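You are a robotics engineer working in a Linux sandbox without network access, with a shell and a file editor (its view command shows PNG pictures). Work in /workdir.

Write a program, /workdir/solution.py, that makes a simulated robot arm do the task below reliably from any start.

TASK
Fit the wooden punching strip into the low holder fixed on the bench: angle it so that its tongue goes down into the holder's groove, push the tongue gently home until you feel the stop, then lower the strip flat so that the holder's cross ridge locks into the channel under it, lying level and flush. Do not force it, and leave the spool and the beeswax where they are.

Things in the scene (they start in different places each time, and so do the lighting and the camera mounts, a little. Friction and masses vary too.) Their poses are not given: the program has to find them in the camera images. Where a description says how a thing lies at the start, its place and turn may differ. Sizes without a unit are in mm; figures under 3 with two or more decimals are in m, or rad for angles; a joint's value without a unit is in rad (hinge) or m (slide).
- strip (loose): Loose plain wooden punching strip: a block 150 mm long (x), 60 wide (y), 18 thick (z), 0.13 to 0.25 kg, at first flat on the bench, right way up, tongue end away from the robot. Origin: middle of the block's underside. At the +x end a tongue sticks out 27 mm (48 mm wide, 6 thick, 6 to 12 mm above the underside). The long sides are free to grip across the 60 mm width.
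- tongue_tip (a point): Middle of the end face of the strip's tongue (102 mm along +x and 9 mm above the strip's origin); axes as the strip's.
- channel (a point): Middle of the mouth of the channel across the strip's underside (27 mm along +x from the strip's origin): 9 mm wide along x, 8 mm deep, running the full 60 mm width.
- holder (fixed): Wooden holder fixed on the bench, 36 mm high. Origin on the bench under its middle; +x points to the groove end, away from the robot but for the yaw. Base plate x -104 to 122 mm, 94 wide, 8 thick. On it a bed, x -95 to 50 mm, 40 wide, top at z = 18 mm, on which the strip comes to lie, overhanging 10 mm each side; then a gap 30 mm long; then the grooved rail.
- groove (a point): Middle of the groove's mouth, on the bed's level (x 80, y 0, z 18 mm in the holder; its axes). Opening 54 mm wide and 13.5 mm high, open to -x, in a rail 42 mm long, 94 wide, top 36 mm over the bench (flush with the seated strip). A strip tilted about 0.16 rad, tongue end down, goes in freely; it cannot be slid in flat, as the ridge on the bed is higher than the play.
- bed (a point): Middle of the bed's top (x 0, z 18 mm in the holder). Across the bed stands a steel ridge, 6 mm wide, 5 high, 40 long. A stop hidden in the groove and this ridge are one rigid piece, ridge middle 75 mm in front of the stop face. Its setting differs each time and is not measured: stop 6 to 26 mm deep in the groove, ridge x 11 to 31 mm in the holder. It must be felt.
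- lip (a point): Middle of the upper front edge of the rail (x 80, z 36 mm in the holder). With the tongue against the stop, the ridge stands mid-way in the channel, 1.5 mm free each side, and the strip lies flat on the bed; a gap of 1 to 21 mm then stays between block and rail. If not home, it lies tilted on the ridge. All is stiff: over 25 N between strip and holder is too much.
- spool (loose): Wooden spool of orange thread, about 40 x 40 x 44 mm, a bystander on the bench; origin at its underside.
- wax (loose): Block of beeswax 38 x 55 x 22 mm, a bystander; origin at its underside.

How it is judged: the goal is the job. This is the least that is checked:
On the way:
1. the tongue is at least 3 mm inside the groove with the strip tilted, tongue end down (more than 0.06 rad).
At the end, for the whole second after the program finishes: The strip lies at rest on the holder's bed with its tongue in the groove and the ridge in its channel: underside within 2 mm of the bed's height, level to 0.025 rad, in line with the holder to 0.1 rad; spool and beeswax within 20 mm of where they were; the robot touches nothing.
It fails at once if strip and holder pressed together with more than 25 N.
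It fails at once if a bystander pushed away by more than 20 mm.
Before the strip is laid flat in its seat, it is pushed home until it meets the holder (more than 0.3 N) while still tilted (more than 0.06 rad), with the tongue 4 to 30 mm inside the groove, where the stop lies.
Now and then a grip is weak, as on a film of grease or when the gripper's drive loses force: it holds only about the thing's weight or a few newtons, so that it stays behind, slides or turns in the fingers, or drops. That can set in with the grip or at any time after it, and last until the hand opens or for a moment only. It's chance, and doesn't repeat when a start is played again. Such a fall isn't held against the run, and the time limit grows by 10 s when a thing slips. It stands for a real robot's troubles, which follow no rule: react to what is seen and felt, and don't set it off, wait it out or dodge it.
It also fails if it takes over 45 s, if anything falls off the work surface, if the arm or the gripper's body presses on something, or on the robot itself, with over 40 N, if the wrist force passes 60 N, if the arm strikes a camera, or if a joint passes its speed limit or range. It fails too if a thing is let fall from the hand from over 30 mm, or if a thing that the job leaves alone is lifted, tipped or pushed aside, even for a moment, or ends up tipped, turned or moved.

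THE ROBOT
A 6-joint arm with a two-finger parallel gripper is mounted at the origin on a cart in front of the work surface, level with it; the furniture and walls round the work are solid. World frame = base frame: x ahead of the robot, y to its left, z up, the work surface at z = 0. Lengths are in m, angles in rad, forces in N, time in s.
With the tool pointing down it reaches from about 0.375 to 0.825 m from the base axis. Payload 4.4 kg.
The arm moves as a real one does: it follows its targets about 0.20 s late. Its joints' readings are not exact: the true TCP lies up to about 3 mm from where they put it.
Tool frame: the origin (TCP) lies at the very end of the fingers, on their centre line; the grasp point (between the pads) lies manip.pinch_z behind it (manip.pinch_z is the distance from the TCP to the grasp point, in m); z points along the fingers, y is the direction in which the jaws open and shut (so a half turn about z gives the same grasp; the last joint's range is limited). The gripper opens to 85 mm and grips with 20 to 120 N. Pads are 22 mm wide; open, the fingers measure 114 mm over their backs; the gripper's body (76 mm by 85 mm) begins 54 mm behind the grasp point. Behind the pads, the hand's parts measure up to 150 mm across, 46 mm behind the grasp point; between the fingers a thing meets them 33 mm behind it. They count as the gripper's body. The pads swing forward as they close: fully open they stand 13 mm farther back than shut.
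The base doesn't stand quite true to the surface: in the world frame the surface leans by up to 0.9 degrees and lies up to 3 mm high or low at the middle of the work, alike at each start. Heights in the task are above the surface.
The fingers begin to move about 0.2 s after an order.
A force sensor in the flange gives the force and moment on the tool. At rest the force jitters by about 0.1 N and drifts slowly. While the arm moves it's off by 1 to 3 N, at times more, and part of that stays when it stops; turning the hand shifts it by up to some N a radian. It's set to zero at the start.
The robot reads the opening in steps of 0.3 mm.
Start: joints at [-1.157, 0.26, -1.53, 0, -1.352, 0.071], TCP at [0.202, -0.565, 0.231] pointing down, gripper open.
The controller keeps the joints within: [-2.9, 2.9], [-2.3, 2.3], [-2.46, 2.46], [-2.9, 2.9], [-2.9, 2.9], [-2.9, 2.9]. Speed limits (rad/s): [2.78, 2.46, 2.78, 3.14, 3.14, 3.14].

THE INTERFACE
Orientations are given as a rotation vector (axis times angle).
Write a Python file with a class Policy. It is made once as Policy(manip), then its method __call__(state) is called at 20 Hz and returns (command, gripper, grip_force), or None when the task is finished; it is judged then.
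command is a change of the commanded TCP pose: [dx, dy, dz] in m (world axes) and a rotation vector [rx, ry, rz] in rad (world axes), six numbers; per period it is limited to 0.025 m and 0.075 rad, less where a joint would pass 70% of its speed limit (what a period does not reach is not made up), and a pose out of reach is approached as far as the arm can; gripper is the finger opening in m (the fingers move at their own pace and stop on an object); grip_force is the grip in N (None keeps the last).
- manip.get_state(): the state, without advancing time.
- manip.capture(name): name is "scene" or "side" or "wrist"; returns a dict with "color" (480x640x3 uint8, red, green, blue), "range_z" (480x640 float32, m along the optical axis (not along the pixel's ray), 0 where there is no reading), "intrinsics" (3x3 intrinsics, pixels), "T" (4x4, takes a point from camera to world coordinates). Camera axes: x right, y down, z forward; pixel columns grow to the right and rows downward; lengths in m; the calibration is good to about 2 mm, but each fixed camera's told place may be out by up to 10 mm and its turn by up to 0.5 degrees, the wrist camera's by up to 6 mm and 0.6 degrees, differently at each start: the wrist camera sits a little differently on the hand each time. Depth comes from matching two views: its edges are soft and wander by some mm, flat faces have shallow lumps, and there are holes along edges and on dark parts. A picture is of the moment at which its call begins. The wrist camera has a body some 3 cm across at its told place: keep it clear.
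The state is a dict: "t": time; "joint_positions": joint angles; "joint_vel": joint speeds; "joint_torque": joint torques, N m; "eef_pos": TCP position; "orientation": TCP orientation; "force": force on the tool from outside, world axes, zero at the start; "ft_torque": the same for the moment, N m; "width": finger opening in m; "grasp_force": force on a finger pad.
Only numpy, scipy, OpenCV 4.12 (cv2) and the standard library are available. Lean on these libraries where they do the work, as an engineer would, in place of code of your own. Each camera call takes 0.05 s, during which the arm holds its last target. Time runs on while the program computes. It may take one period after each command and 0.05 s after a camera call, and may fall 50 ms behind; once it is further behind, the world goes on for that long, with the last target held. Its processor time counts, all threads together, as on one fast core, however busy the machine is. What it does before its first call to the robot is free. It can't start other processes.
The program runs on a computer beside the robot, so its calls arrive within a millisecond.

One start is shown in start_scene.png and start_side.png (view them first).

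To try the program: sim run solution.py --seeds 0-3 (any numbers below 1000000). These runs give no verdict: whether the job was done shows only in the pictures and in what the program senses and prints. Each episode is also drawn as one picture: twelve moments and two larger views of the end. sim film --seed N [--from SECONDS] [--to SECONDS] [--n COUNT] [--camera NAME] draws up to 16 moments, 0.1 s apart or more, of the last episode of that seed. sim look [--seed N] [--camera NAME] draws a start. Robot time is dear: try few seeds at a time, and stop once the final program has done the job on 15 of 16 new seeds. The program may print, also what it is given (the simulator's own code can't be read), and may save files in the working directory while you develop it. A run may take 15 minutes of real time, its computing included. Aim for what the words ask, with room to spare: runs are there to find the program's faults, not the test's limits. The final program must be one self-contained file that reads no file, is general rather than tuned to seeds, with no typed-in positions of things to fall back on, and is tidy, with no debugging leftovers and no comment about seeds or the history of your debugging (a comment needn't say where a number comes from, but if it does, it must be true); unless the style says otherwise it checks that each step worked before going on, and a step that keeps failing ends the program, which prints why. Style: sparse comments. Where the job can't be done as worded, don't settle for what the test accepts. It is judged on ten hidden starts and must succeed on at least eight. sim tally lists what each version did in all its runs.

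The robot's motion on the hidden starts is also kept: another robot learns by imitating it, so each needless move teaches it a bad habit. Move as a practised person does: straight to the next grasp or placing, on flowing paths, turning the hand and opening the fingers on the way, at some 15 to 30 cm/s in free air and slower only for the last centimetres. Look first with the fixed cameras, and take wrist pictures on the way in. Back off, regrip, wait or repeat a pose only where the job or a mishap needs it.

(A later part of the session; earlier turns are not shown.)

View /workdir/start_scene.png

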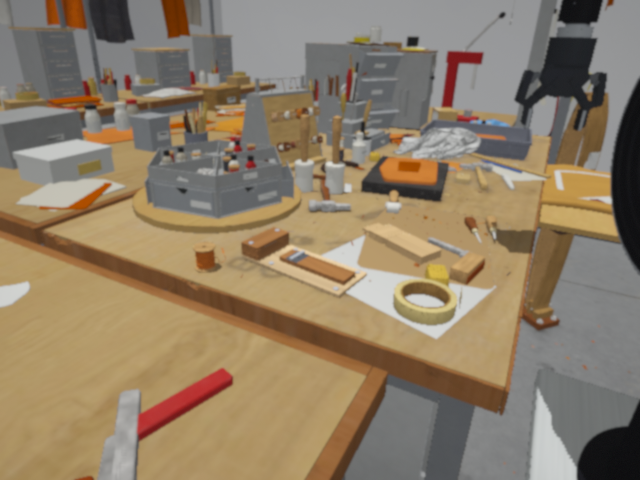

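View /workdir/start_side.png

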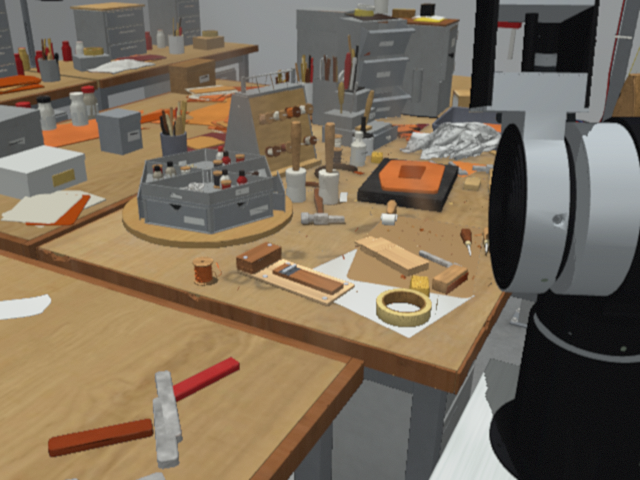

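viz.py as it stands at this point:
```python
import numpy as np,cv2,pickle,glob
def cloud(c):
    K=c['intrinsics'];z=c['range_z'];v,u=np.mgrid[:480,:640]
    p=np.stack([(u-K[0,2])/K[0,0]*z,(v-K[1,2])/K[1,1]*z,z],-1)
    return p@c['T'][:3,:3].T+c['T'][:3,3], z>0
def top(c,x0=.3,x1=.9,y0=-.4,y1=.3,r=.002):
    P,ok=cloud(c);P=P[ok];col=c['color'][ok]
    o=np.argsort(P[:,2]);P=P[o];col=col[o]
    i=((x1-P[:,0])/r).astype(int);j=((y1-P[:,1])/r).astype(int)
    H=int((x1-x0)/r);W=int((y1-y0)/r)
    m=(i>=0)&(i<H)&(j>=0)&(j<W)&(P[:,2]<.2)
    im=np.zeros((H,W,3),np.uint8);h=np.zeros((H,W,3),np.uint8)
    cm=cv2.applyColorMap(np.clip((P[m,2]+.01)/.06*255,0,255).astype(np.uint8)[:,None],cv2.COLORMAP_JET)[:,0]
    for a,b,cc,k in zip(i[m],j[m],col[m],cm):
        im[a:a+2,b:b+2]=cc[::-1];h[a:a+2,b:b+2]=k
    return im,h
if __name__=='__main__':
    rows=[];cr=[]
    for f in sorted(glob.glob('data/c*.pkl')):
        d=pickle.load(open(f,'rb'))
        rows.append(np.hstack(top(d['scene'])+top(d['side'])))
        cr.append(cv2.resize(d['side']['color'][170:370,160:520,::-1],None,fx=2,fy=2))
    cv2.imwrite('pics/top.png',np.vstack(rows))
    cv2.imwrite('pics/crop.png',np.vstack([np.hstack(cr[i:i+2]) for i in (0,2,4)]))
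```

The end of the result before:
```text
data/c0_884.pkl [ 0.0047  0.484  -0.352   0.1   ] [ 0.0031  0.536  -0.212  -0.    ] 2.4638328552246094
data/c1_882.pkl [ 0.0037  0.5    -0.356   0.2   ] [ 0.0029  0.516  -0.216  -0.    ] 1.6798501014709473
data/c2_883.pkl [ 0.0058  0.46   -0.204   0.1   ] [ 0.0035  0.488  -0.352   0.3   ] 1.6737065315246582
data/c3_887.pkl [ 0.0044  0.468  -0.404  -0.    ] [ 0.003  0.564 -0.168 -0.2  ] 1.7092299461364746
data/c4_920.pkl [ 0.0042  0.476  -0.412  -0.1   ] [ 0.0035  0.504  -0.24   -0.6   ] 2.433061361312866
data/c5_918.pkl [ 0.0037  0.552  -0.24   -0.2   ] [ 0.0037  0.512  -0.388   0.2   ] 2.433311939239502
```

```bash
cd /workdir; (sed '/^if __name__/,$d' coarse.py; cat <<'E'
import pickle,os
def Rz(a): return Rot.from_rotvec([0,0,a])
DOWN=Rot.from_rotvec([np.pi,0,0])
class Policy:
    def __init__(s,m):
        s.m=m;s.g=s.run();s.w=.085;s.f=40;s.log=[];s.pics=[]
    def __call__(s,st):
        s.st=st
        if not s.log: s.p=st['eef_pos'].copy();s.R=Rot.from_rotvec(st['orientation'])
        s.log.append((st,s.p.copy(),s.R.as_rotvec()))
        try: p,R=next(s.g)
        except StopIteration:
            pickle.dump((s.log,s.pics,s.co),open('/workdir/data/e_%d.pkl'%(s.co[0][1]*1000),'wb'));return None
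        c=np.r_[p-s.p,(R*s.R.inv()).as_rotvec()];s.p=np.array(p);s.R=R
        return c,s.w,s.f
    def snap(s,n):
        st=s.m.get_state();s.pics.append((n,st,s.m.capture('wrist')))
    def move(s,p,R,T,snap=()):
        p0,R0=s.p.copy(),s.R;n=int(T*20);r=(R*R0.inv()).as_rotvec()
        for i in range(1,n+1):
            u=i/n;u=u*u*(3-2*u)
            if i in snap: s.snap('mv')
            yield p0+(p-p0)*u,Rot.from_rotvec(r*u)*R0
    def wait(s,n):
        for i in range(n): yield s.p,s.R
    def run(s):
        h,w,pl=hmap([s.m.capture('scene'),s.m.capture('side')]);ys=np.arange(-.8,.81,.1)
        H=match(h,w,HOLDER,ys);S=match(h,w,STRIP,ys);s.co=(H,S);print(H,S)
        R=Rz(S[3])*DOWN
        yield from s.move(np.array([S[1],S[2],.13]),R,2.5,(25,32,40))
        yield from s.wait(8);s.snap('above')
        yield from s.move(np.array([S[1],S[2],.05]),R,.8)
        yield from s.wait(8);s.snap('low')
        yield from s.move(np.array([S[1],S[2],.002]),R,1)
        yield from s.wait(8);s.snap('at')
        s.w=.04
        yield from s.wait(20);s.snap('grip')
        yield from s.move(s.p+[0,0,.06],R,.8)
        yield from s.wait(8);s.snap('lift')
        R2=Rz(H[3])*Rot.from_rotvec([0,.16,0])*DOWN
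        p=np.array([H[1],H[2],0])+Rz(H[3]).apply([-.045,0,.06])
        yield from s.move(p,R2,1.2,(12,))
        yield from s.wait(8);s.snap('hold')
        yield from s.move(p-[0,0,.018],R2,.6)
        yield from s.wait(10);s.snap('hold2')
        F0=s.st['force'].copy()
        for i in range(120):
            if s.st['force'][2]-F0[2]>5: break
            yield s.p-[0,0,.0003],s.R
        yield from s.wait(15);s.snap('touch')
        yield from s.move(s.p+[0,0,.003],R2,.1)
        yield from s.wait(15)
E
) > explore.py; sim run explore.py --seeds 0-2; ls data pics
```

```text
seed 0: ran (17.27 s, 1.02 s of it while the program computed)
  peaks (forces smoothed over 0.04 s; joint_speed as a share of its limit): {'wrist_N': 46.7, 'joint_speed': 0.17}
  printed:
    (np.float32(0.005805356), np.float64(0.45999999999999996), np.float64(-0.20400000000000001), np.float64(0.09999999999999976)) (np.float32(0.0034558226), np.float64(0.488), np.float64(-0.35200000000000004), np.float64(0.2999999999999996))
seed 1: ran (15.98 s, 0.48 s of it while the program computed)
  peaks (forces smoothed over 0.04 s; joint_speed as a share of its limit): {'wrist_N': 44.0, 'joint_speed': 0.19}
  printed:
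    (np.float32(0.0037447491), np.float64(0.5), np.float64(-0.35600000000000004), np.float64(0.19999999999999973)) (np.float32(0.002877805), np.float64(0.516), np.float64(-0.21600000000000003), np.float64(-2.220446049250313e-16))
seed 2: ran (15.76 s, 0.51 s of it while the program computed)
  peaks (forces smoothed over 0.04 s; joint_speed as a share of its limit): {'wrist_N': 42.93, 'joint_speed': 0.19}
  printed:
    (np.float32(0.004707958), np.float64(0.484), np.float64(-0.35200000000000004), np.float64(0.09999999999999976)) (np.float32(0.0031037533), np.float64(0.536), np.float64(-0.21200000000000002), np.float64(-2.220446049250313e-16))
seed 0 drawn, picture: /workdir/pics/film_9_0.png
seed 1 drawn, picture: /workdir/pics/film_9_1.png
seed 2 drawn, picture: /workdir/pics/film_9_2.png
3 run
data:
c0_884.pkl
c1_882.pkl
c2_883.pkl
c3_887.pkl
c4_920.pkl
c5_918.pkl
e_459.pkl
e_484.pkl
e_500.pkl

pics:
crop.png
film_9_0.png
film_9_1.png
film_9_2.png
top.png
```

```bash
cd /workdir; cat > v3.py <<'E'
import pickle,sys,numpy as np,cv2
from viz import cloud
np.set_printoptions(precision=2,suppress=True,linewidth=200)
log,pics,co=pickle.load(open(sys.argv[1],'rb'))
ims=[];ds=[]
for n,st,c in pics:
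    im=c['color'][...,::-1].copy();cv2.putText(im,n,(5,20),0,.7,(255,0,0),2);ims.append(im)
    P,ok=cloud(c);d=cv2.applyColorMap(np.clip((P[...,2]+.01)/.09*255,0,255).astype('u1'),cv2.COLORMAP_JET);d[~ok]=0;ds.append(d)
for L,nm in((ims,'a'),(ds,'b')):
    while len(L)%3:L.append(L[0]*0)
    cv2.imwrite('pics/%s.png'%nm,np.vstack([np.hstack(L[i:i+3]) for i in range(0,len(L),3)]))
for i,(st,p,r) in enumerate(log):
    if i%3==0 or i>len(log)-45: print('%.2f'%st['t'],p*1e3,(st['eef_pos']-p)*1e3,st['force'],st['ft_torque'],'%.1f %.1f'%(st['width']*1e3,st['grasp_force']))
E
python3 v3.py data/e_500.pkl
```

View /workdir/pics/a.png

View /workdir/pics/b.png

View /workdir/pics/film_9_1.png

```text
0.00 [ 201.55 -564.79  230.72] [0. 0. 0.] [0. 0. 0.] [0.01 0.   0.  ] 85.3 0.0
0.73 [ 204.81 -561.18  229.68] [-3.25 -3.62  1.04] [-0.03  0.09  0.11] [-0.  0.  0.] 85.3 0.0
0.88 [ 214.05 -550.93  226.72] [-11.07 -12.64   3.62] [-0.65 -0.34  0.11] [-0.04  0.02 -0.  ] 85.1 0.0
1.03 [ 228.44 -534.96  222.11] [-17.21 -19.4    4.4 ] [-0.85 -1.12  1.18] [-0.02  0.01  0.  ] 85.1 0.0
1.18 [ 247.19 -514.17  216.1 ] [-22.11 -24.36   6.92] [-1.24 -0.11 -0.45] [-0.01  0.01  0.  ] 85.1 0.0
1.33 [ 269.47 -489.45  208.97] [-26.01 -29.87  10.35] [1.2  0.23 1.02] [-0.01  0.01  0.01] 85.1 0.0
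1.48 [ 294.46 -461.73  200.96] [-29.61 -34.08  11.79] [1.31 1.07 0.81] [-0.01  0.01  0.02] 85.1 0.0
1.63 [ 321.36 -431.9   192.34] [-32.45 -37.02  12.56] [ 0.    2.36 -0.95] [-0.   -0.    0.02] 85.1 0.0
1.78 [ 349.35 -400.86  183.38] [-34.18 -38.85  13.31] [0.06 2.3  0.85] [-0.   -0.    0.03] 85.1 0.0
1.98 [ 377.6  -369.51  174.33] [-30.32 -33.53  12.04] [0.82 2.21 0.54] [0.   0.   0.05] 85.1 0.0
2.13 [ 405.31 -338.78  165.45] [-33.96 -38.5   13.58] [-0.05  4.5  -0.26] [0.   0.01 0.06] 85.1 0.0
2.33 [ 431.67 -309.54  157.01] [-25.5  -29.69  14.48] [2.26 3.73 0.75] [ 0.05 -0.03  0.07] 85.1 0.0
2.48 [ 455.85 -282.72  149.27] [-28.5  -33.56  16.58] [ 2.68  3.91 -0.3 ] [0.01 0.01 0.07] 85.1 0.0
2.63 [ 477.04 -259.22  142.48] [-29.06 -29.58  13.06] [2.49 4.5  1.05] [ 0.03 -0.03  0.08] 85.1 0.0
2.83 [ 494.43 -239.93  136.91] [-24.33 -18.77   6.4 ] [1.92 5.14 0.14] [0.04 0.01 0.09] 85.1 0.0
2.98 [ 507.2  -225.77  132.82] [-18.44 -18.9    7.53] [ 1.08  5.19 -0.06] [ 0.03 -0.02  0.09] 85.1 0.0
3.13 [ 514.53 -217.63  130.47] [-11.09 -12.64   4.4 ] [1.1  5.66 1.04] [ 0.05 -0.04  0.1 ] 85.1 0.0
3.28 [ 516. -216.  130.] [-4.63 -4.32  0.25] [ 2.3   6.34 -0.45] [ 0.05 -0.04  0.1 ] 85.1 0.0
3.43 [ 516. -216.  130.] [-1.19 -1.16 -0.  ] [1.83 5.86 0.46] [ 0.04 -0.02  0.1 ] 85.1 0.0
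3.58 [ 516. -216.  130.] [-0.57 -0.99  0.32] [ 1.64  5.92 -0.44] [ 0.04 -0.01  0.11] 85.1 0.0
3.78 [ 516.   -216.    126.56] [-0.25 -0.76  3.85] [ 1.69  6.14 -0.26] [0.03 0.   0.11] 85.1 0.0
3.93 [ 516.   -216.    111.45] [ 2.17 -1.28 18.66] [ 0.76  6.22 -0.28] [ 0.04 -0.01  0.1 ] 85.1 0.0
4.08 [ 516. -216.   90.] [ 7.16 -2.78 32.73] [2.14 5.88 1.48] [ 0.02 -0.03  0.11] 85.1 0.0
4.23 [ 516.   -216.     68.55] [ 3.71 -1.61 30.29] [2.58 5.25 0.05] [ 0.03 -0.01  0.11] 85.1 0.0
4.38 [ 516.   -216.     53.44] [-1.11 -0.01 19.09] [2.04 6.64 0.82] [ 0.04 -0.01  0.12] 85.1 0.0
4.53 [ 516. -216.   50.] [-1.59  0.15  5.83] [2.37 6.26 0.07] [ 0.03 -0.02  0.1 ] 85.1 0.0
4.68 [ 516. -216.   50.] [-0.89 -0.09  0.48] [ 2.08  6.19 -0.06] [ 0.03 -0.02  0.11] 85.1 0.0
4.83 [ 516. -216.   50.] [ 0.   -0.4   0.36] [1.88 6.22 0.65] [ 0.03 -0.01  0.11] 85.1 0.0
5.03 [ 516.   -216.     48.66] [-0.04 -0.37  1.5 ] [1.88 6.05 0.5 ] [ 0.03 -0.02  0.11] 85.1 0.0
5.18 [ 516.  -216.    42.5] [ 0.58 -0.57  7.41] [1.71 6.33 0.96] [ 0.03 -0.02  0.11] 85.1 0.0
5.33 [ 516.  -216.    33.1] [ 2.23 -1.12 14.82] [1.33 6.17 0.65] [ 0.03 -0.02  0.11] 85.1 0.0
5.48 [ 516.   -216.     22.41] [ 1.68 -0.94 16.13] [1.95 6.44 0.6 ] [ 0.04 -0.02  0.12] 85.1 0.0
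5.63 [ 516.   -216.     12.37] [-0.25 -0.29 12.73] [2.61 6.75 0.52] [ 0.03 -0.02  0.11] 85.1 0.0
5.78 [ 516.   -216.      4.92] [-0.97 -0.06  9.07] [ 2.24  6.18 -0.24] [ 0.04 -0.02  0.1 ] 85.1 0.0
5.93 [ 516. -216.    2.] [-0.55 -0.21  4.84] [1.98 6.08 0.11] [ 0.03 -0.02  0.11] 85.1 0.0
6.08 [ 516. -216.    2.] [-0.29 -0.28  1.33] [2.42 5.79 0.64] [ 0.04 -0.02  0.11] 85.1 0.0
6.23 [ 516. -216.    2.] [ 0.15 -0.43  0.94] [1.87 6.31 0.08] [ 0.03 -0.02  0.11] 85.1 0.0
6.43 [ 516. -216.    2.] [ 0.3  -0.47  0.93] [1.9  6.61 0.59] [ 0.03 -0.01  0.11] 85.1 0.0
6.58 [ 516. -216.    2.] [ 0.37 -0.14  0.86] [1.68 6.21 0.35] [ 0.04 -0.01  0.1 ] 85.1 0.0
6.73 [ 516. -216.    2.] [ 0.38 -0.12  0.87] [1.73 6.25 0.54] [ 0.04 -0.02  0.11] 65.8 0.0
6.88 [ 516. -216.    2.] [ 0.57 -0.24  1.09] [-1.67  6.64 44.06] [0.09 0.66 0.02] 59.1 37.1
7.03 [ 516. -216.    2.] [ 0.57 -0.23  1.09] [-1.39  6.38 43.9 ] [0.08 0.66 0.03] 59.1 37.1
7.18 [ 516. -216.    2.] [ 0.57 -0.23  1.09] [-1.83  6.1  43.92] [0.09 0.67 0.02] 59.1 37.1
7.33 [ 516. -216.    2.] [ 0.57 -0.23  1.09] [-1.61  6.44 43.86] [0.09 0.66 0.02] 59.1 37.1
7.53 [ 516.   -216.      4.58] [ 0.55 -0.23 -1.51] [-1.62  6.36 43.54] [0.08 0.66 0.03] 59.1 37.1
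7.68 [ 516.   -216.     15.92] [  0.58  -0.23 -12.79] [-1.48  5.49 36.61] [-0.01  0.65  0.03] 59.1 36.3
7.83 [ 516. -216.   32.] [ -2.05   0.69 -24.99] [ 1.15  6.45 -2.18] [0.03 0.01 0.1 ] 58.9 43.4
7.98 [ 516.   -216.     48.08] [ -4.27   1.43 -26.09] [ 1.53  5.96 -1.64] [ 0.03 -0.    0.11] 58.9 43.4
8.13 [ 516.   -216.     59.42] [ -3.07   1.05 -17.05] [ 2.15  6.44 -2.08] [0.04 0.01 0.11] 58.9 43.4
8.28 [ 516. -216.   62.] [ 1.14 -0.35 -3.25] [ 1.34  6.36 -1.07] [ 0.02 -0.01  0.1 ] 58.9 43.4
8.43 [ 516. -216.   62.] [ 1.32 -0.4   0.87] [ 2.08  6.39 -2.18] [0.03 0.01 0.11] 58.9 43.4
8.58 [ 516. -216.   62.] [ 0.41 -0.11  0.86] [ 1.88  6.15 -2.17] [0.04 0.01 0.11] 58.9 43.4
8.78 [ 514.82 -218.93   61.96] [1.33 2.92 0.89] [ 1.88  6.08 -2.18] [ 0.03 -0.    0.11] 58.9 43.4
8.93 [ 509.26 -232.7    61.78] [ 6.62 16.59  1.71] [ 1.63  6.58 -2.7 ] [ 0.08 -0.01  0.1 ] 58.9 43.5
9.08 [ 500.42 -254.61   61.48] [12.27 27.95  3.  ] [ 2.57  6.51 -1.92] [ 0.08 -0.05  0.11] 58.9 43.4
9.23 [ 489.7  -281.18   61.12] [14.23 33.01  2.01] [ 2.87  6.92 -1.26] [ 0.06 -0.04  0.11] 58.9 43.4
9.43 [ 478.51 -308.92   60.75] [13.18 30.9   0.38] [ 2.35  7.41 -1.8 ] [ 0.07 -0.1   0.11] 58.9 43.4
9.58 [ 468.25 -334.32   60.41] [13.78 33.33  0.87] [ 1.74  8.43 -0.91] [ 0.08 -0.09  0.12] 58.9 43.4
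9.73 [ 460.35 -353.91   60.15] [12.1  27.35  1.1 ] [ 2.84  6.77 -2.05] [ 0.04 -0.12  0.12] 58.9 43.5
9.88 [ 456.2  -364.19   60.01] [ 7.55 16.63 -0.03] [ 2.43  6.63 -2.28] [ 0.05 -0.14  0.13] 58.9 43.5
10.03 [ 455.9  -364.94   60.  ] [ 2.18  4.63 -0.79] [ 2.47  6.73 -2.78] [ 0.04 -0.14  0.13] 58.9 43.5
10.18 [ 455.9  -364.94   60.  ] [ 0.46  1.13 -0.23] [ 2.46  7.67 -2.23] [ 0.08 -0.16  0.12] 58.9 43.5
10.33 [ 455.9  -364.94   60.  ] [ 0.04  0.84 -0.09] [ 2.51  7.45 -3.02] [ 0.08 -0.16  0.12] 58.9 43.5
10.53 [ 455.9  -364.94   57.19] [-0.31  0.42  2.78] [ 2.69  7.4  -3.02] [ 0.09 -0.16  0.12] 58.9 43.5
10.68 [ 455.9  -364.94   51.  ] [-0.52  0.16  8.93] [ 2.35  7.2  -2.45] [ 0.07 -0.17  0.12] 58.9 43.5
10.83 [ 455.9  -364.94   44.81] [ 0.68 -0.67 11.58] [ 1.75  7.87 -2.15] [ 0.07 -0.19  0.12] 58.9 43.5
10.98 [ 455.9  -364.94   42.  ] [ 1.44 -1.12  6.94] [ 2.2   6.94 -1.95] [ 0.09 -0.17  0.12] 58.9 43.5
11.13 [ 455.9  -364.94   42.  ] [ 1.55 -1.18  2.01] [ 1.97  7.25 -2.52] [ 0.09 -0.17  0.11] 58.9 43.5
11.28 [ 455.9  -364.94   42.  ] [ 2.08 -1.51  1.57] [ 2.39  6.68 -2.08] [ 0.07 -0.18  0.12] 58.9 43.5
11.43 [ 455.9  -364.94   42.  ] [ 0.66 -0.64  0.35] [ 1.69  6.85 -2.75] [ 0.09 -0.17  0.11] 58.9 43.5
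11.63 [ 455.9  -364.94   41.4 ] [-0.29 -0.09  0.17] [ 2.33  7.05 -2.24] [ 0.09 -0.16  0.11] 58.9 43.5
11.78 [ 455.9  -364.94   40.5 ] [ 0.   -0.26  1.04] [ 2.42  6.86 -2.81] [ 0.08 -0.16  0.12] 58.9 43.5
11.93 [ 455.9  -364.94   39.6 ] [ 0.43 -0.48  1.86] [ 2.36  6.76 -2.41] [ 0.08 -0.16  0.1 ] 58.9 43.5
12.08 [ 455.9  -364.94   38.7 ] [ 0.72 -0.61  2.54] [ 2.46  6.65 -2.78] [ 0.08 -0.17  0.12] 58.9 43.5
12.23 [ 455.9  -364.94   37.8 ] [ 0.33 -0.34  2.75] [ 1.92  7.2  -2.44] [ 0.09 -0.15  0.12] 58.9 43.5
12.38 [ 455.9  -364.94   36.9 ] [ 0.79 -0.59  3.54] [ 2.21  6.81 -2.4 ] [ 0.08 -0.16  0.12] 58.9 43.5
12.48 [ 455.9  -364.94   36.3 ] [ 0.83 -0.57  3.44] [ 1.72  7.12 -1.91] [ 0.08 -0.17  0.12] 58.9 43.5
12.53 [ 455.9  -364.94   36.  ] [ 0.66 -0.59  3.12] [ 1.99  7.19 -2.11] [ 0.1  -0.17  0.11] 58.9 43.5
12.58 [ 455.9  -364.94   35.7 ] [ 0.38 -0.76  2.74] [ 2.28  7.45 -2.39] [ 0.07 -0.16  0.12] 58.9 43.5
12.63 [ 455.9  -364.94   35.4 ] [ 0.2  -0.66  2.29] [ 1.98  7.3  -1.6 ] [ 0.08 -0.17  0.12] 58.9 43.5
12.68 [ 455.9  -364.94   35.1 ] [ 0.08 -0.56  1.91] [ 2.07  7.08 -1.11] [ 0.09 -0.19  0.12] 58.9 43.5
12.73 [ 455.9  -364.94   34.8 ] [ 0.01 -0.51  1.67] [1.87 6.83 0.35] [ 0.11 -0.22  0.12] 58.9 43.7
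12.78 [ 455.9  -364.94   34.5 ] [-0.01 -0.51  1.6 ] [1.62 7.2  0.97] [ 0.14 -0.22  0.11] 58.9 43.8
12.83 [ 455.9  -364.94   34.2 ] [ 0.04 -0.52  1.65] [1.81 7.21 1.38] [ 0.17 -0.21  0.12] 58.9 43.8
12.88 [ 455.9  -364.94   33.9 ] [ 0.15 -0.56  1.8 ] [2.05 7.34 1.85] [ 0.2  -0.24  0.12] 58.9 43.8
12.93 [ 455.9  -364.94   33.6 ] [ 0.27 -0.63  1.99] [1.92 7.69 2.14] [ 0.21 -0.23  0.12] 58.9 43.9
12.98 [ 455.9  -364.94   33.3 ] [ 0.37 -0.68  2.15] [2.07 7.21 2.24] [ 0.21 -0.23  0.12] 58.9 43.9
13.03 [ 455.9  -364.94   33.  ] [ 0.47 -0.72  2.26] [1.81 7.38 3.06] [ 0.2  -0.23  0.12] 58.9 43.9
13.08 [ 455.9  -364.94   33.  ] [ 0.54 -0.76  2.04] [1.57 7.49 3.53] [ 0.2  -0.23  0.13] 58.9 44.0
13.13 [ 455.9  -364.94   33.  ] [ 0.6  -0.78  1.78] [1.62 7.02 4.71] [ 0.17 -0.24  0.11] 58.9 44.1
13.18 [ 455.9  -364.94   33.  ] [ 0.59 -0.78  1.51] [1.52 7.01 5.04] [ 0.13 -0.25  0.11] 58.9 44.2
13.23 [ 455.9  -364.94   33.  ] [ 0.58 -0.77  1.28] [1.81 6.6  5.23] [ 0.06 -0.39  0.06] 58.9 44.1
13.28 [ 455.9  -364.94   33.  ] [ 0.57 -0.76  1.12] [1.85 7.01 5.84] [ 0.11 -0.3   0.11] 58.9 44.1
13.33 [ 455.9  -364.94   33.  ] [ 0.57 -0.72  1.02] [3.   9.11 4.73] [ 0.53 -0.53  0.15] 58.9 43.6
13.38 [ 455.9  -364.94   33.  ] [ 0.57 -0.73  0.98] [2.64 8.61 5.07] [ 0.4  -0.47  0.14] 58.9 43.6
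13.43 [ 455.9  -364.94   33.  ] [ 0.58 -0.74  0.99] [2.6  8.44 5.11] [ 0.41 -0.44  0.14] 58.9 43.6
13.48 [ 455.9  -364.94   33.  ] [ 0.57 -0.72  0.98] [2.54 8.02 4.96] [ 0.41 -0.43  0.14] 58.9 43.6
13.53 [ 455.9  -364.94   33.  ] [ 0.58 -0.73  0.98] [2.47 8.31 5.36] [ 0.41 -0.42  0.14] 58.9 43.6
13.58 [ 455.9  -364.94   33.  ] [ 0.57 -0.73  0.96] [2.13 8.15 5.09] [ 0.42 -0.43  0.14] 58.9 43.6
13.63 [ 455.9  -364.94   33.  ] [ 0.58 -0.73  0.98] [2.28 8.   4.89] [ 0.4  -0.42  0.15] 58.9 43.6
13.68 [ 455.9  -364.94   33.  ] [ 0.58 -0.74  0.98] [2.63 8.38 4.86] [ 0.41 -0.43  0.15] 58.9 43.6
13.73 [ 455.9  -364.94   33.  ] [ 0.58 -0.74  0.99] [2.41 8.29 5.14] [ 0.41 -0.42  0.14] 58.9 43.6
13.78 [ 455.9  -364.94   33.  ] [ 0.58 -0.74  0.98] [2.36 8.37 5.04] [ 0.41 -0.42  0.14] 58.9 43.6
13.88 [ 455.9  -364.94   34.5 ] [ 0.58 -0.73 -0.52] [2.46 8.2  5.06] [ 0.41 -0.42  0.14] 58.9 43.6
13.93 [ 455.9  -364.94   36.  ] [ 0.58 -0.73 -2.02] [2.42 8.43 5.18] [ 0.41 -0.42  0.15] 58.9 43.6
13.98 [ 455.9  -364.94   36.  ] [ 0.56 -0.74 -2.03] [2.52 8.35 5.29] [ 0.42 -0.43  0.13] 58.9 43.6
14.03 [ 455.9  -364.94   36.  ] [ 0.58 -0.73 -2.02] [2.59 8.64 4.88] [ 0.42 -0.42  0.14] 58.9 43.6
14.08 [ 455.9  -364.94   36.  ] [ 0.57 -0.74 -2.02] [2.48 8.47 5.2 ] [ 0.41 -0.42  0.14] 58.9 43.6
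14.13 [ 455.9  -364.94   36.  ] [ 0.58 -0.74 -2.02] [2.22 8.46 4.9 ] [ 0.41 -0.41  0.15] 58.9 43.6
14.18 [ 455.9  -364.94   36.  ] [ 0.58 -0.73 -2.02] [2.78 8.11 5.34] [ 0.41 -0.43  0.15] 58.9 43.6
14.23 [ 455.9  -364.94   36.  ] [ 0.59 -0.74 -2.01] [2.58 8.31 4.98] [ 0.41 -0.42  0.14] 58.9 43.6
14.28 [ 455.9  -364.94   36.  ] [ 0.58 -0.74 -2.01] [2.54 8.5  5.17] [ 0.41 -0.42  0.15] 58.9 43.6
14.33 [ 455.9  -364.94   36.  ] [ 0.57 -0.74 -2.02] [2.54 7.9  4.97] [ 0.41 -0.42  0.14] 58.9 43.6
14.38 [ 455.9  -364.94   36.  ] [ 0.58 -0.74 -2.03] [2.32 8.15 5.01] [ 0.41 -0.42  0.15] 58.9 43.6
14.43 [ 455.9  -364.94   36.  ] [ 0.58 -0.73 -2.02] [2.51 8.27 4.78] [ 0.41 -0.41  0.15] 58.9 43.6
14.48 [ 455.9  -364.94   36.  ] [ 0.57 -0.74 -2.01] [2.28 8.51 4.88] [ 0.41 -0.41  0.15] 58.9 43.6
14.53 [ 455.9  -364.94   36.  ] [ 0.58 -0.72 -2.03] [2.38 8.18 5.08] [ 0.41 -0.43  0.14] 58.9 43.6
14.58 [ 455.9  -364.94   36.  ] [ 0.58 -0.74 -2.01] [2.09 8.3  4.93] [ 0.41 -0.43  0.14] 58.9 43.6
14.63 [ 455.9  -364.94   36.  ] [ 0.58 -0.73 -2.03] [2.68 7.78 4.88] [ 0.42 -0.42  0.15] 58.9 43.6
14.68 [ 455.9  -364.94   36.  ] [ 0.59 -0.74 -2.01] [2.37 8.32 5.06] [ 0.41 -0.42  0.14] 58.9 43.6
```

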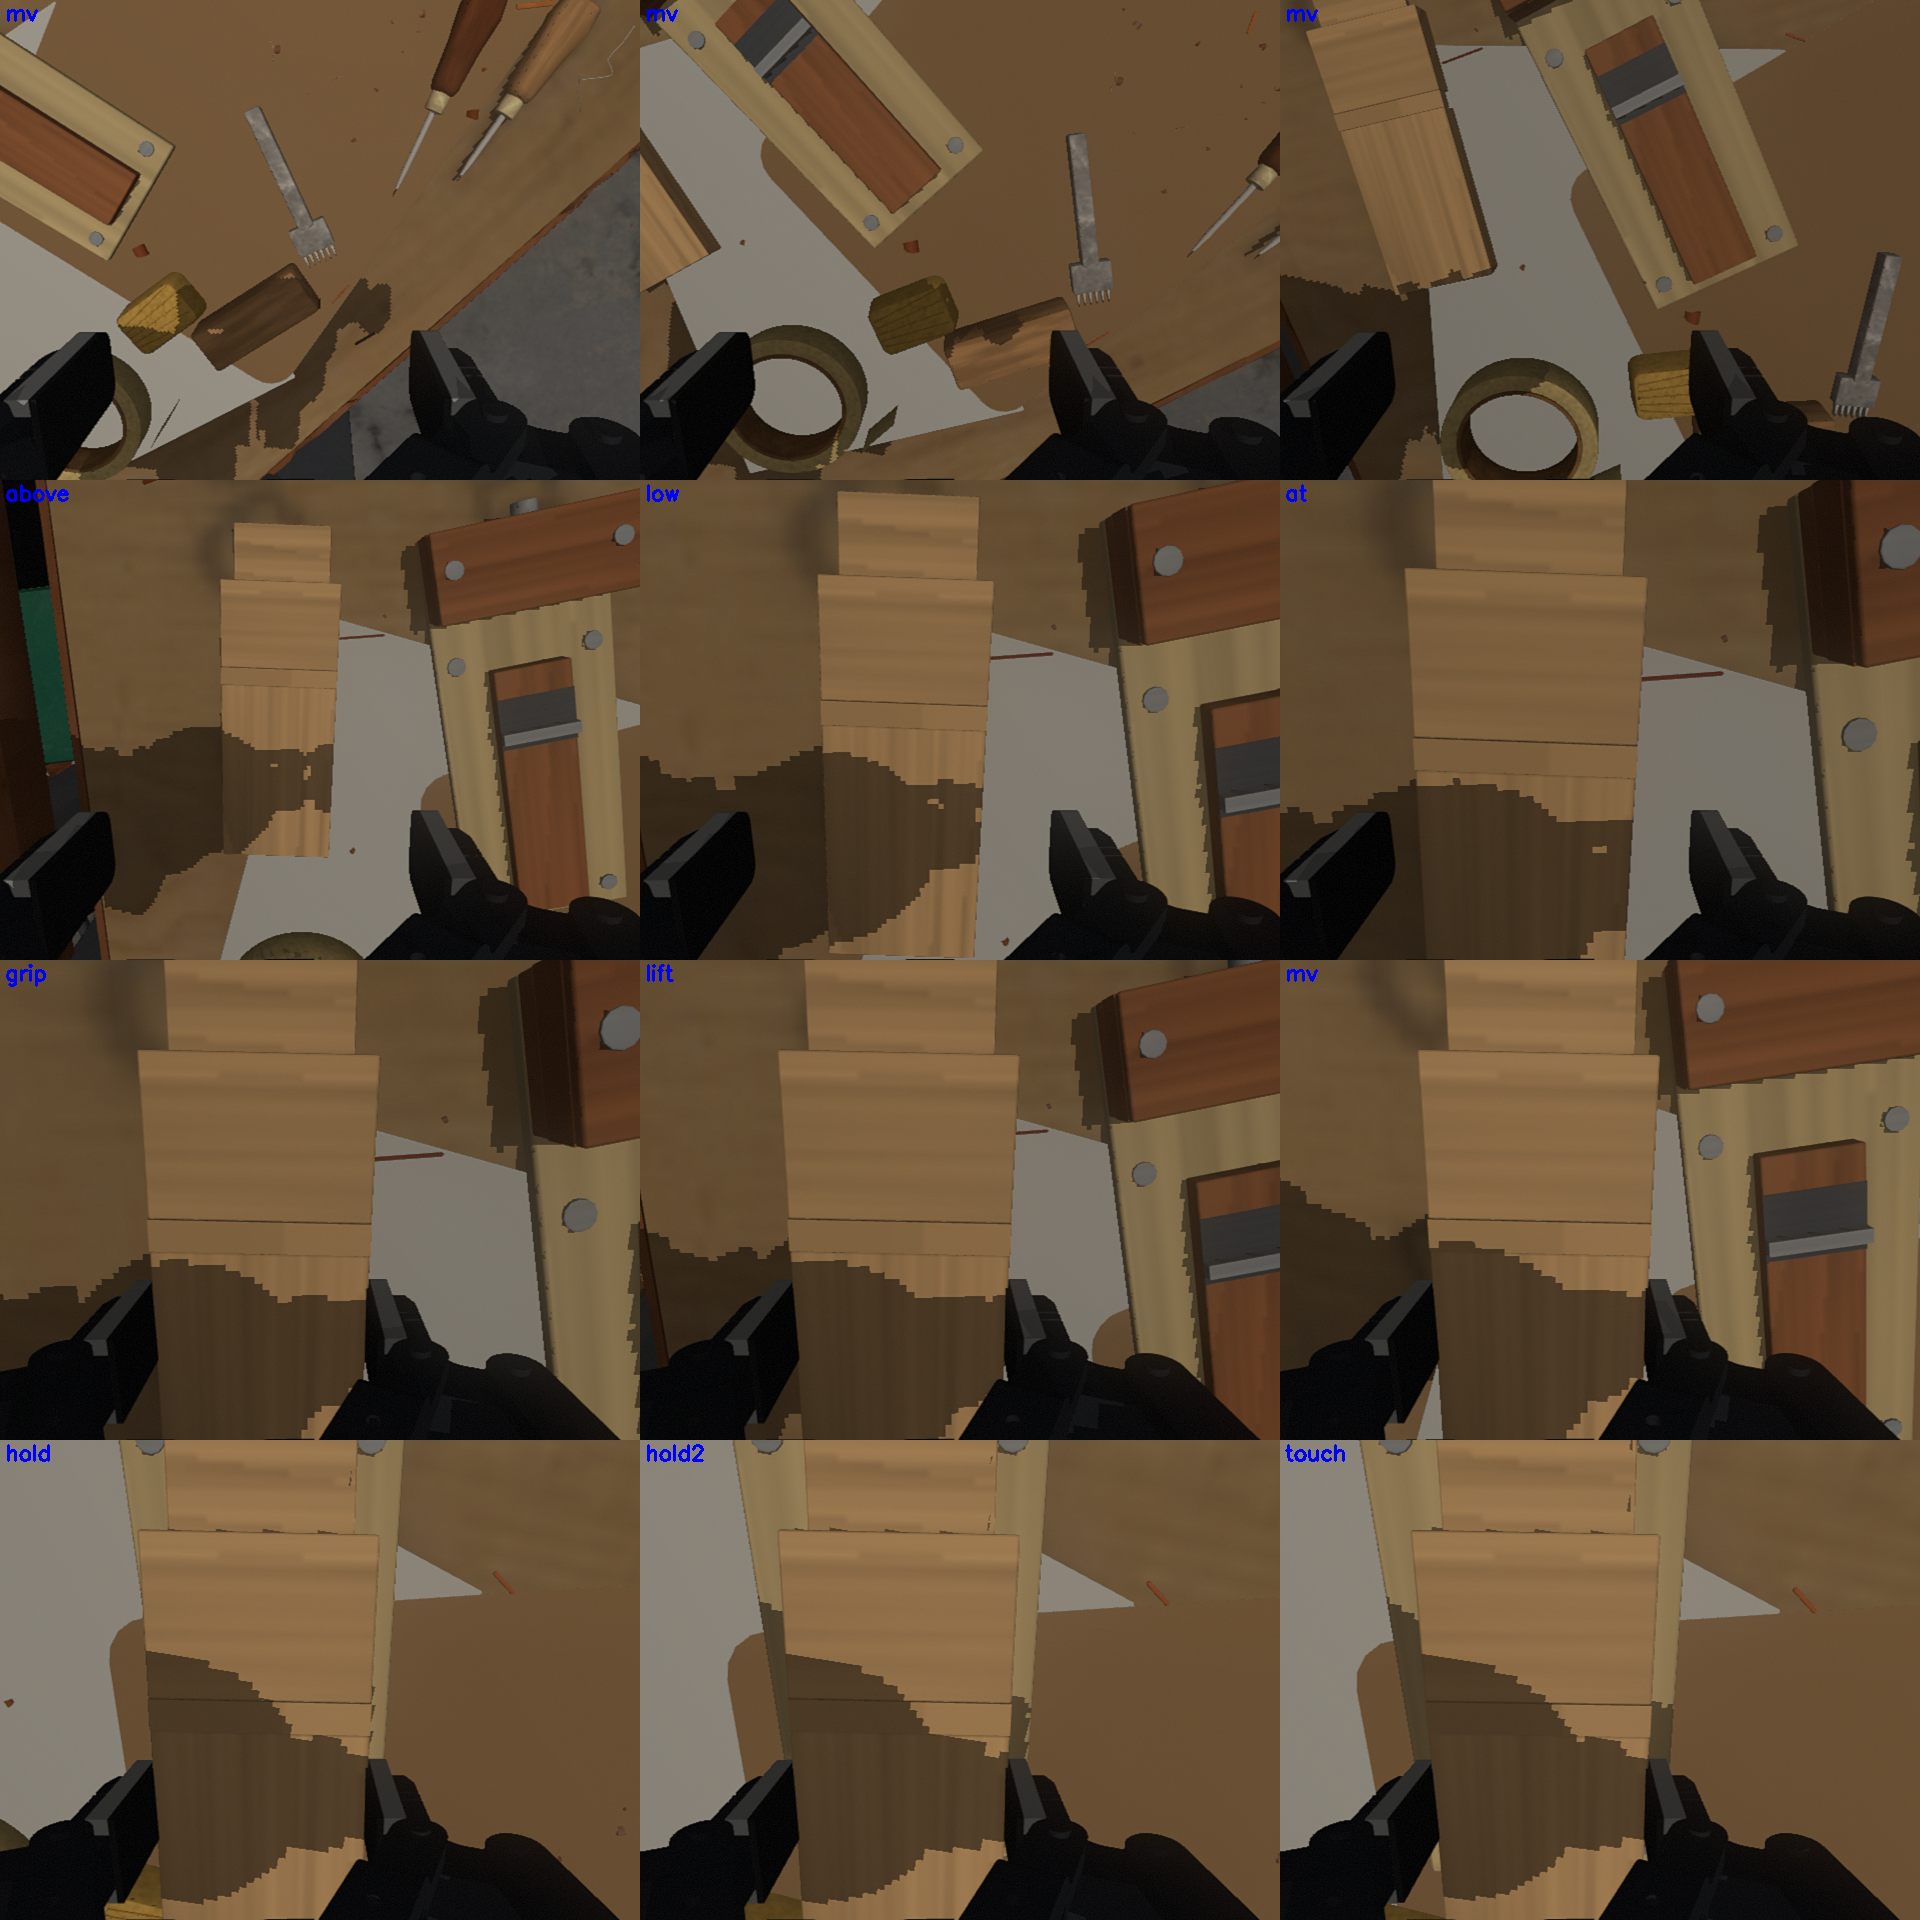

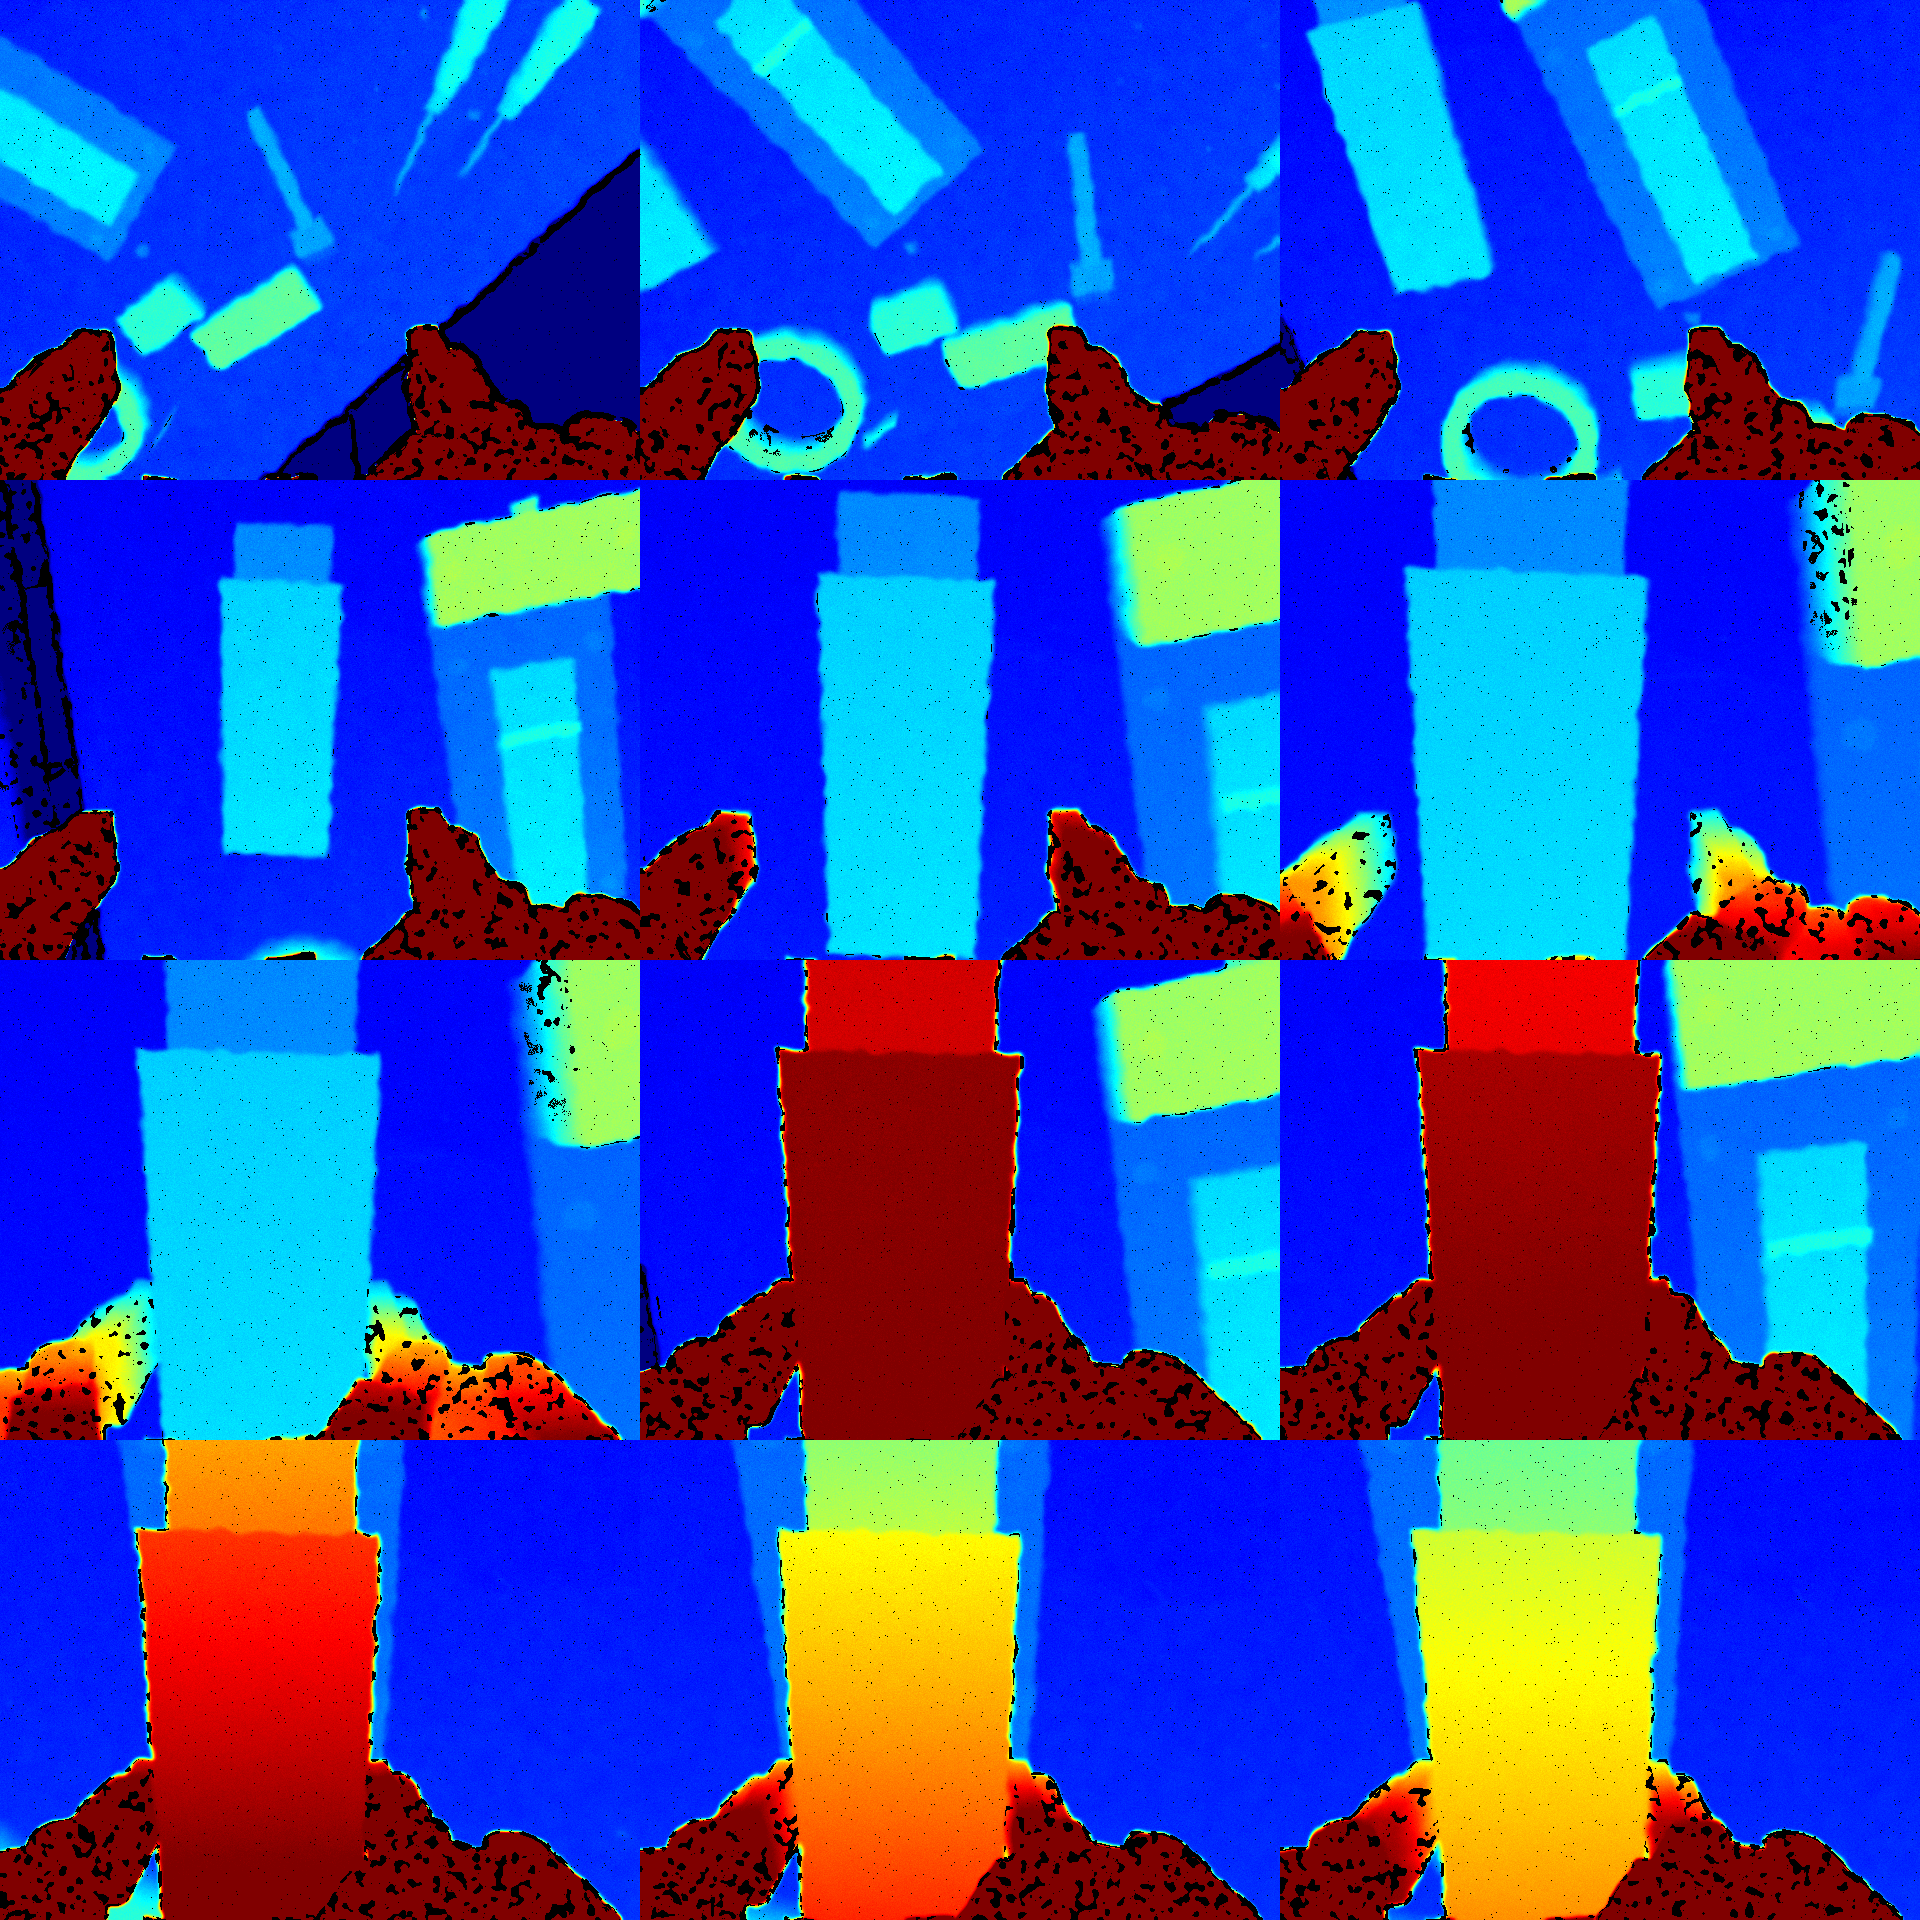

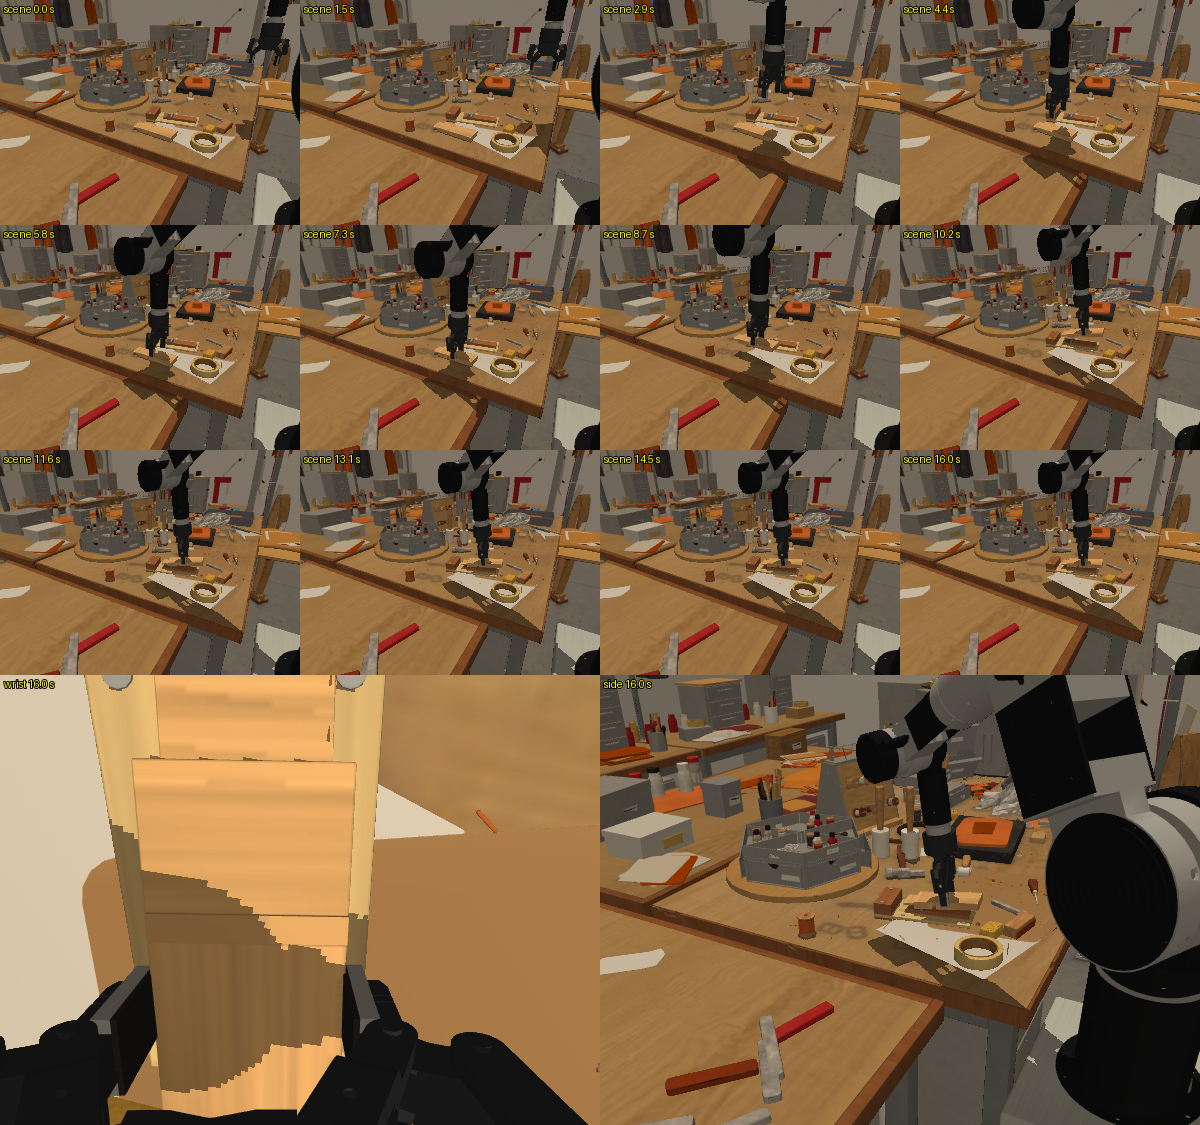

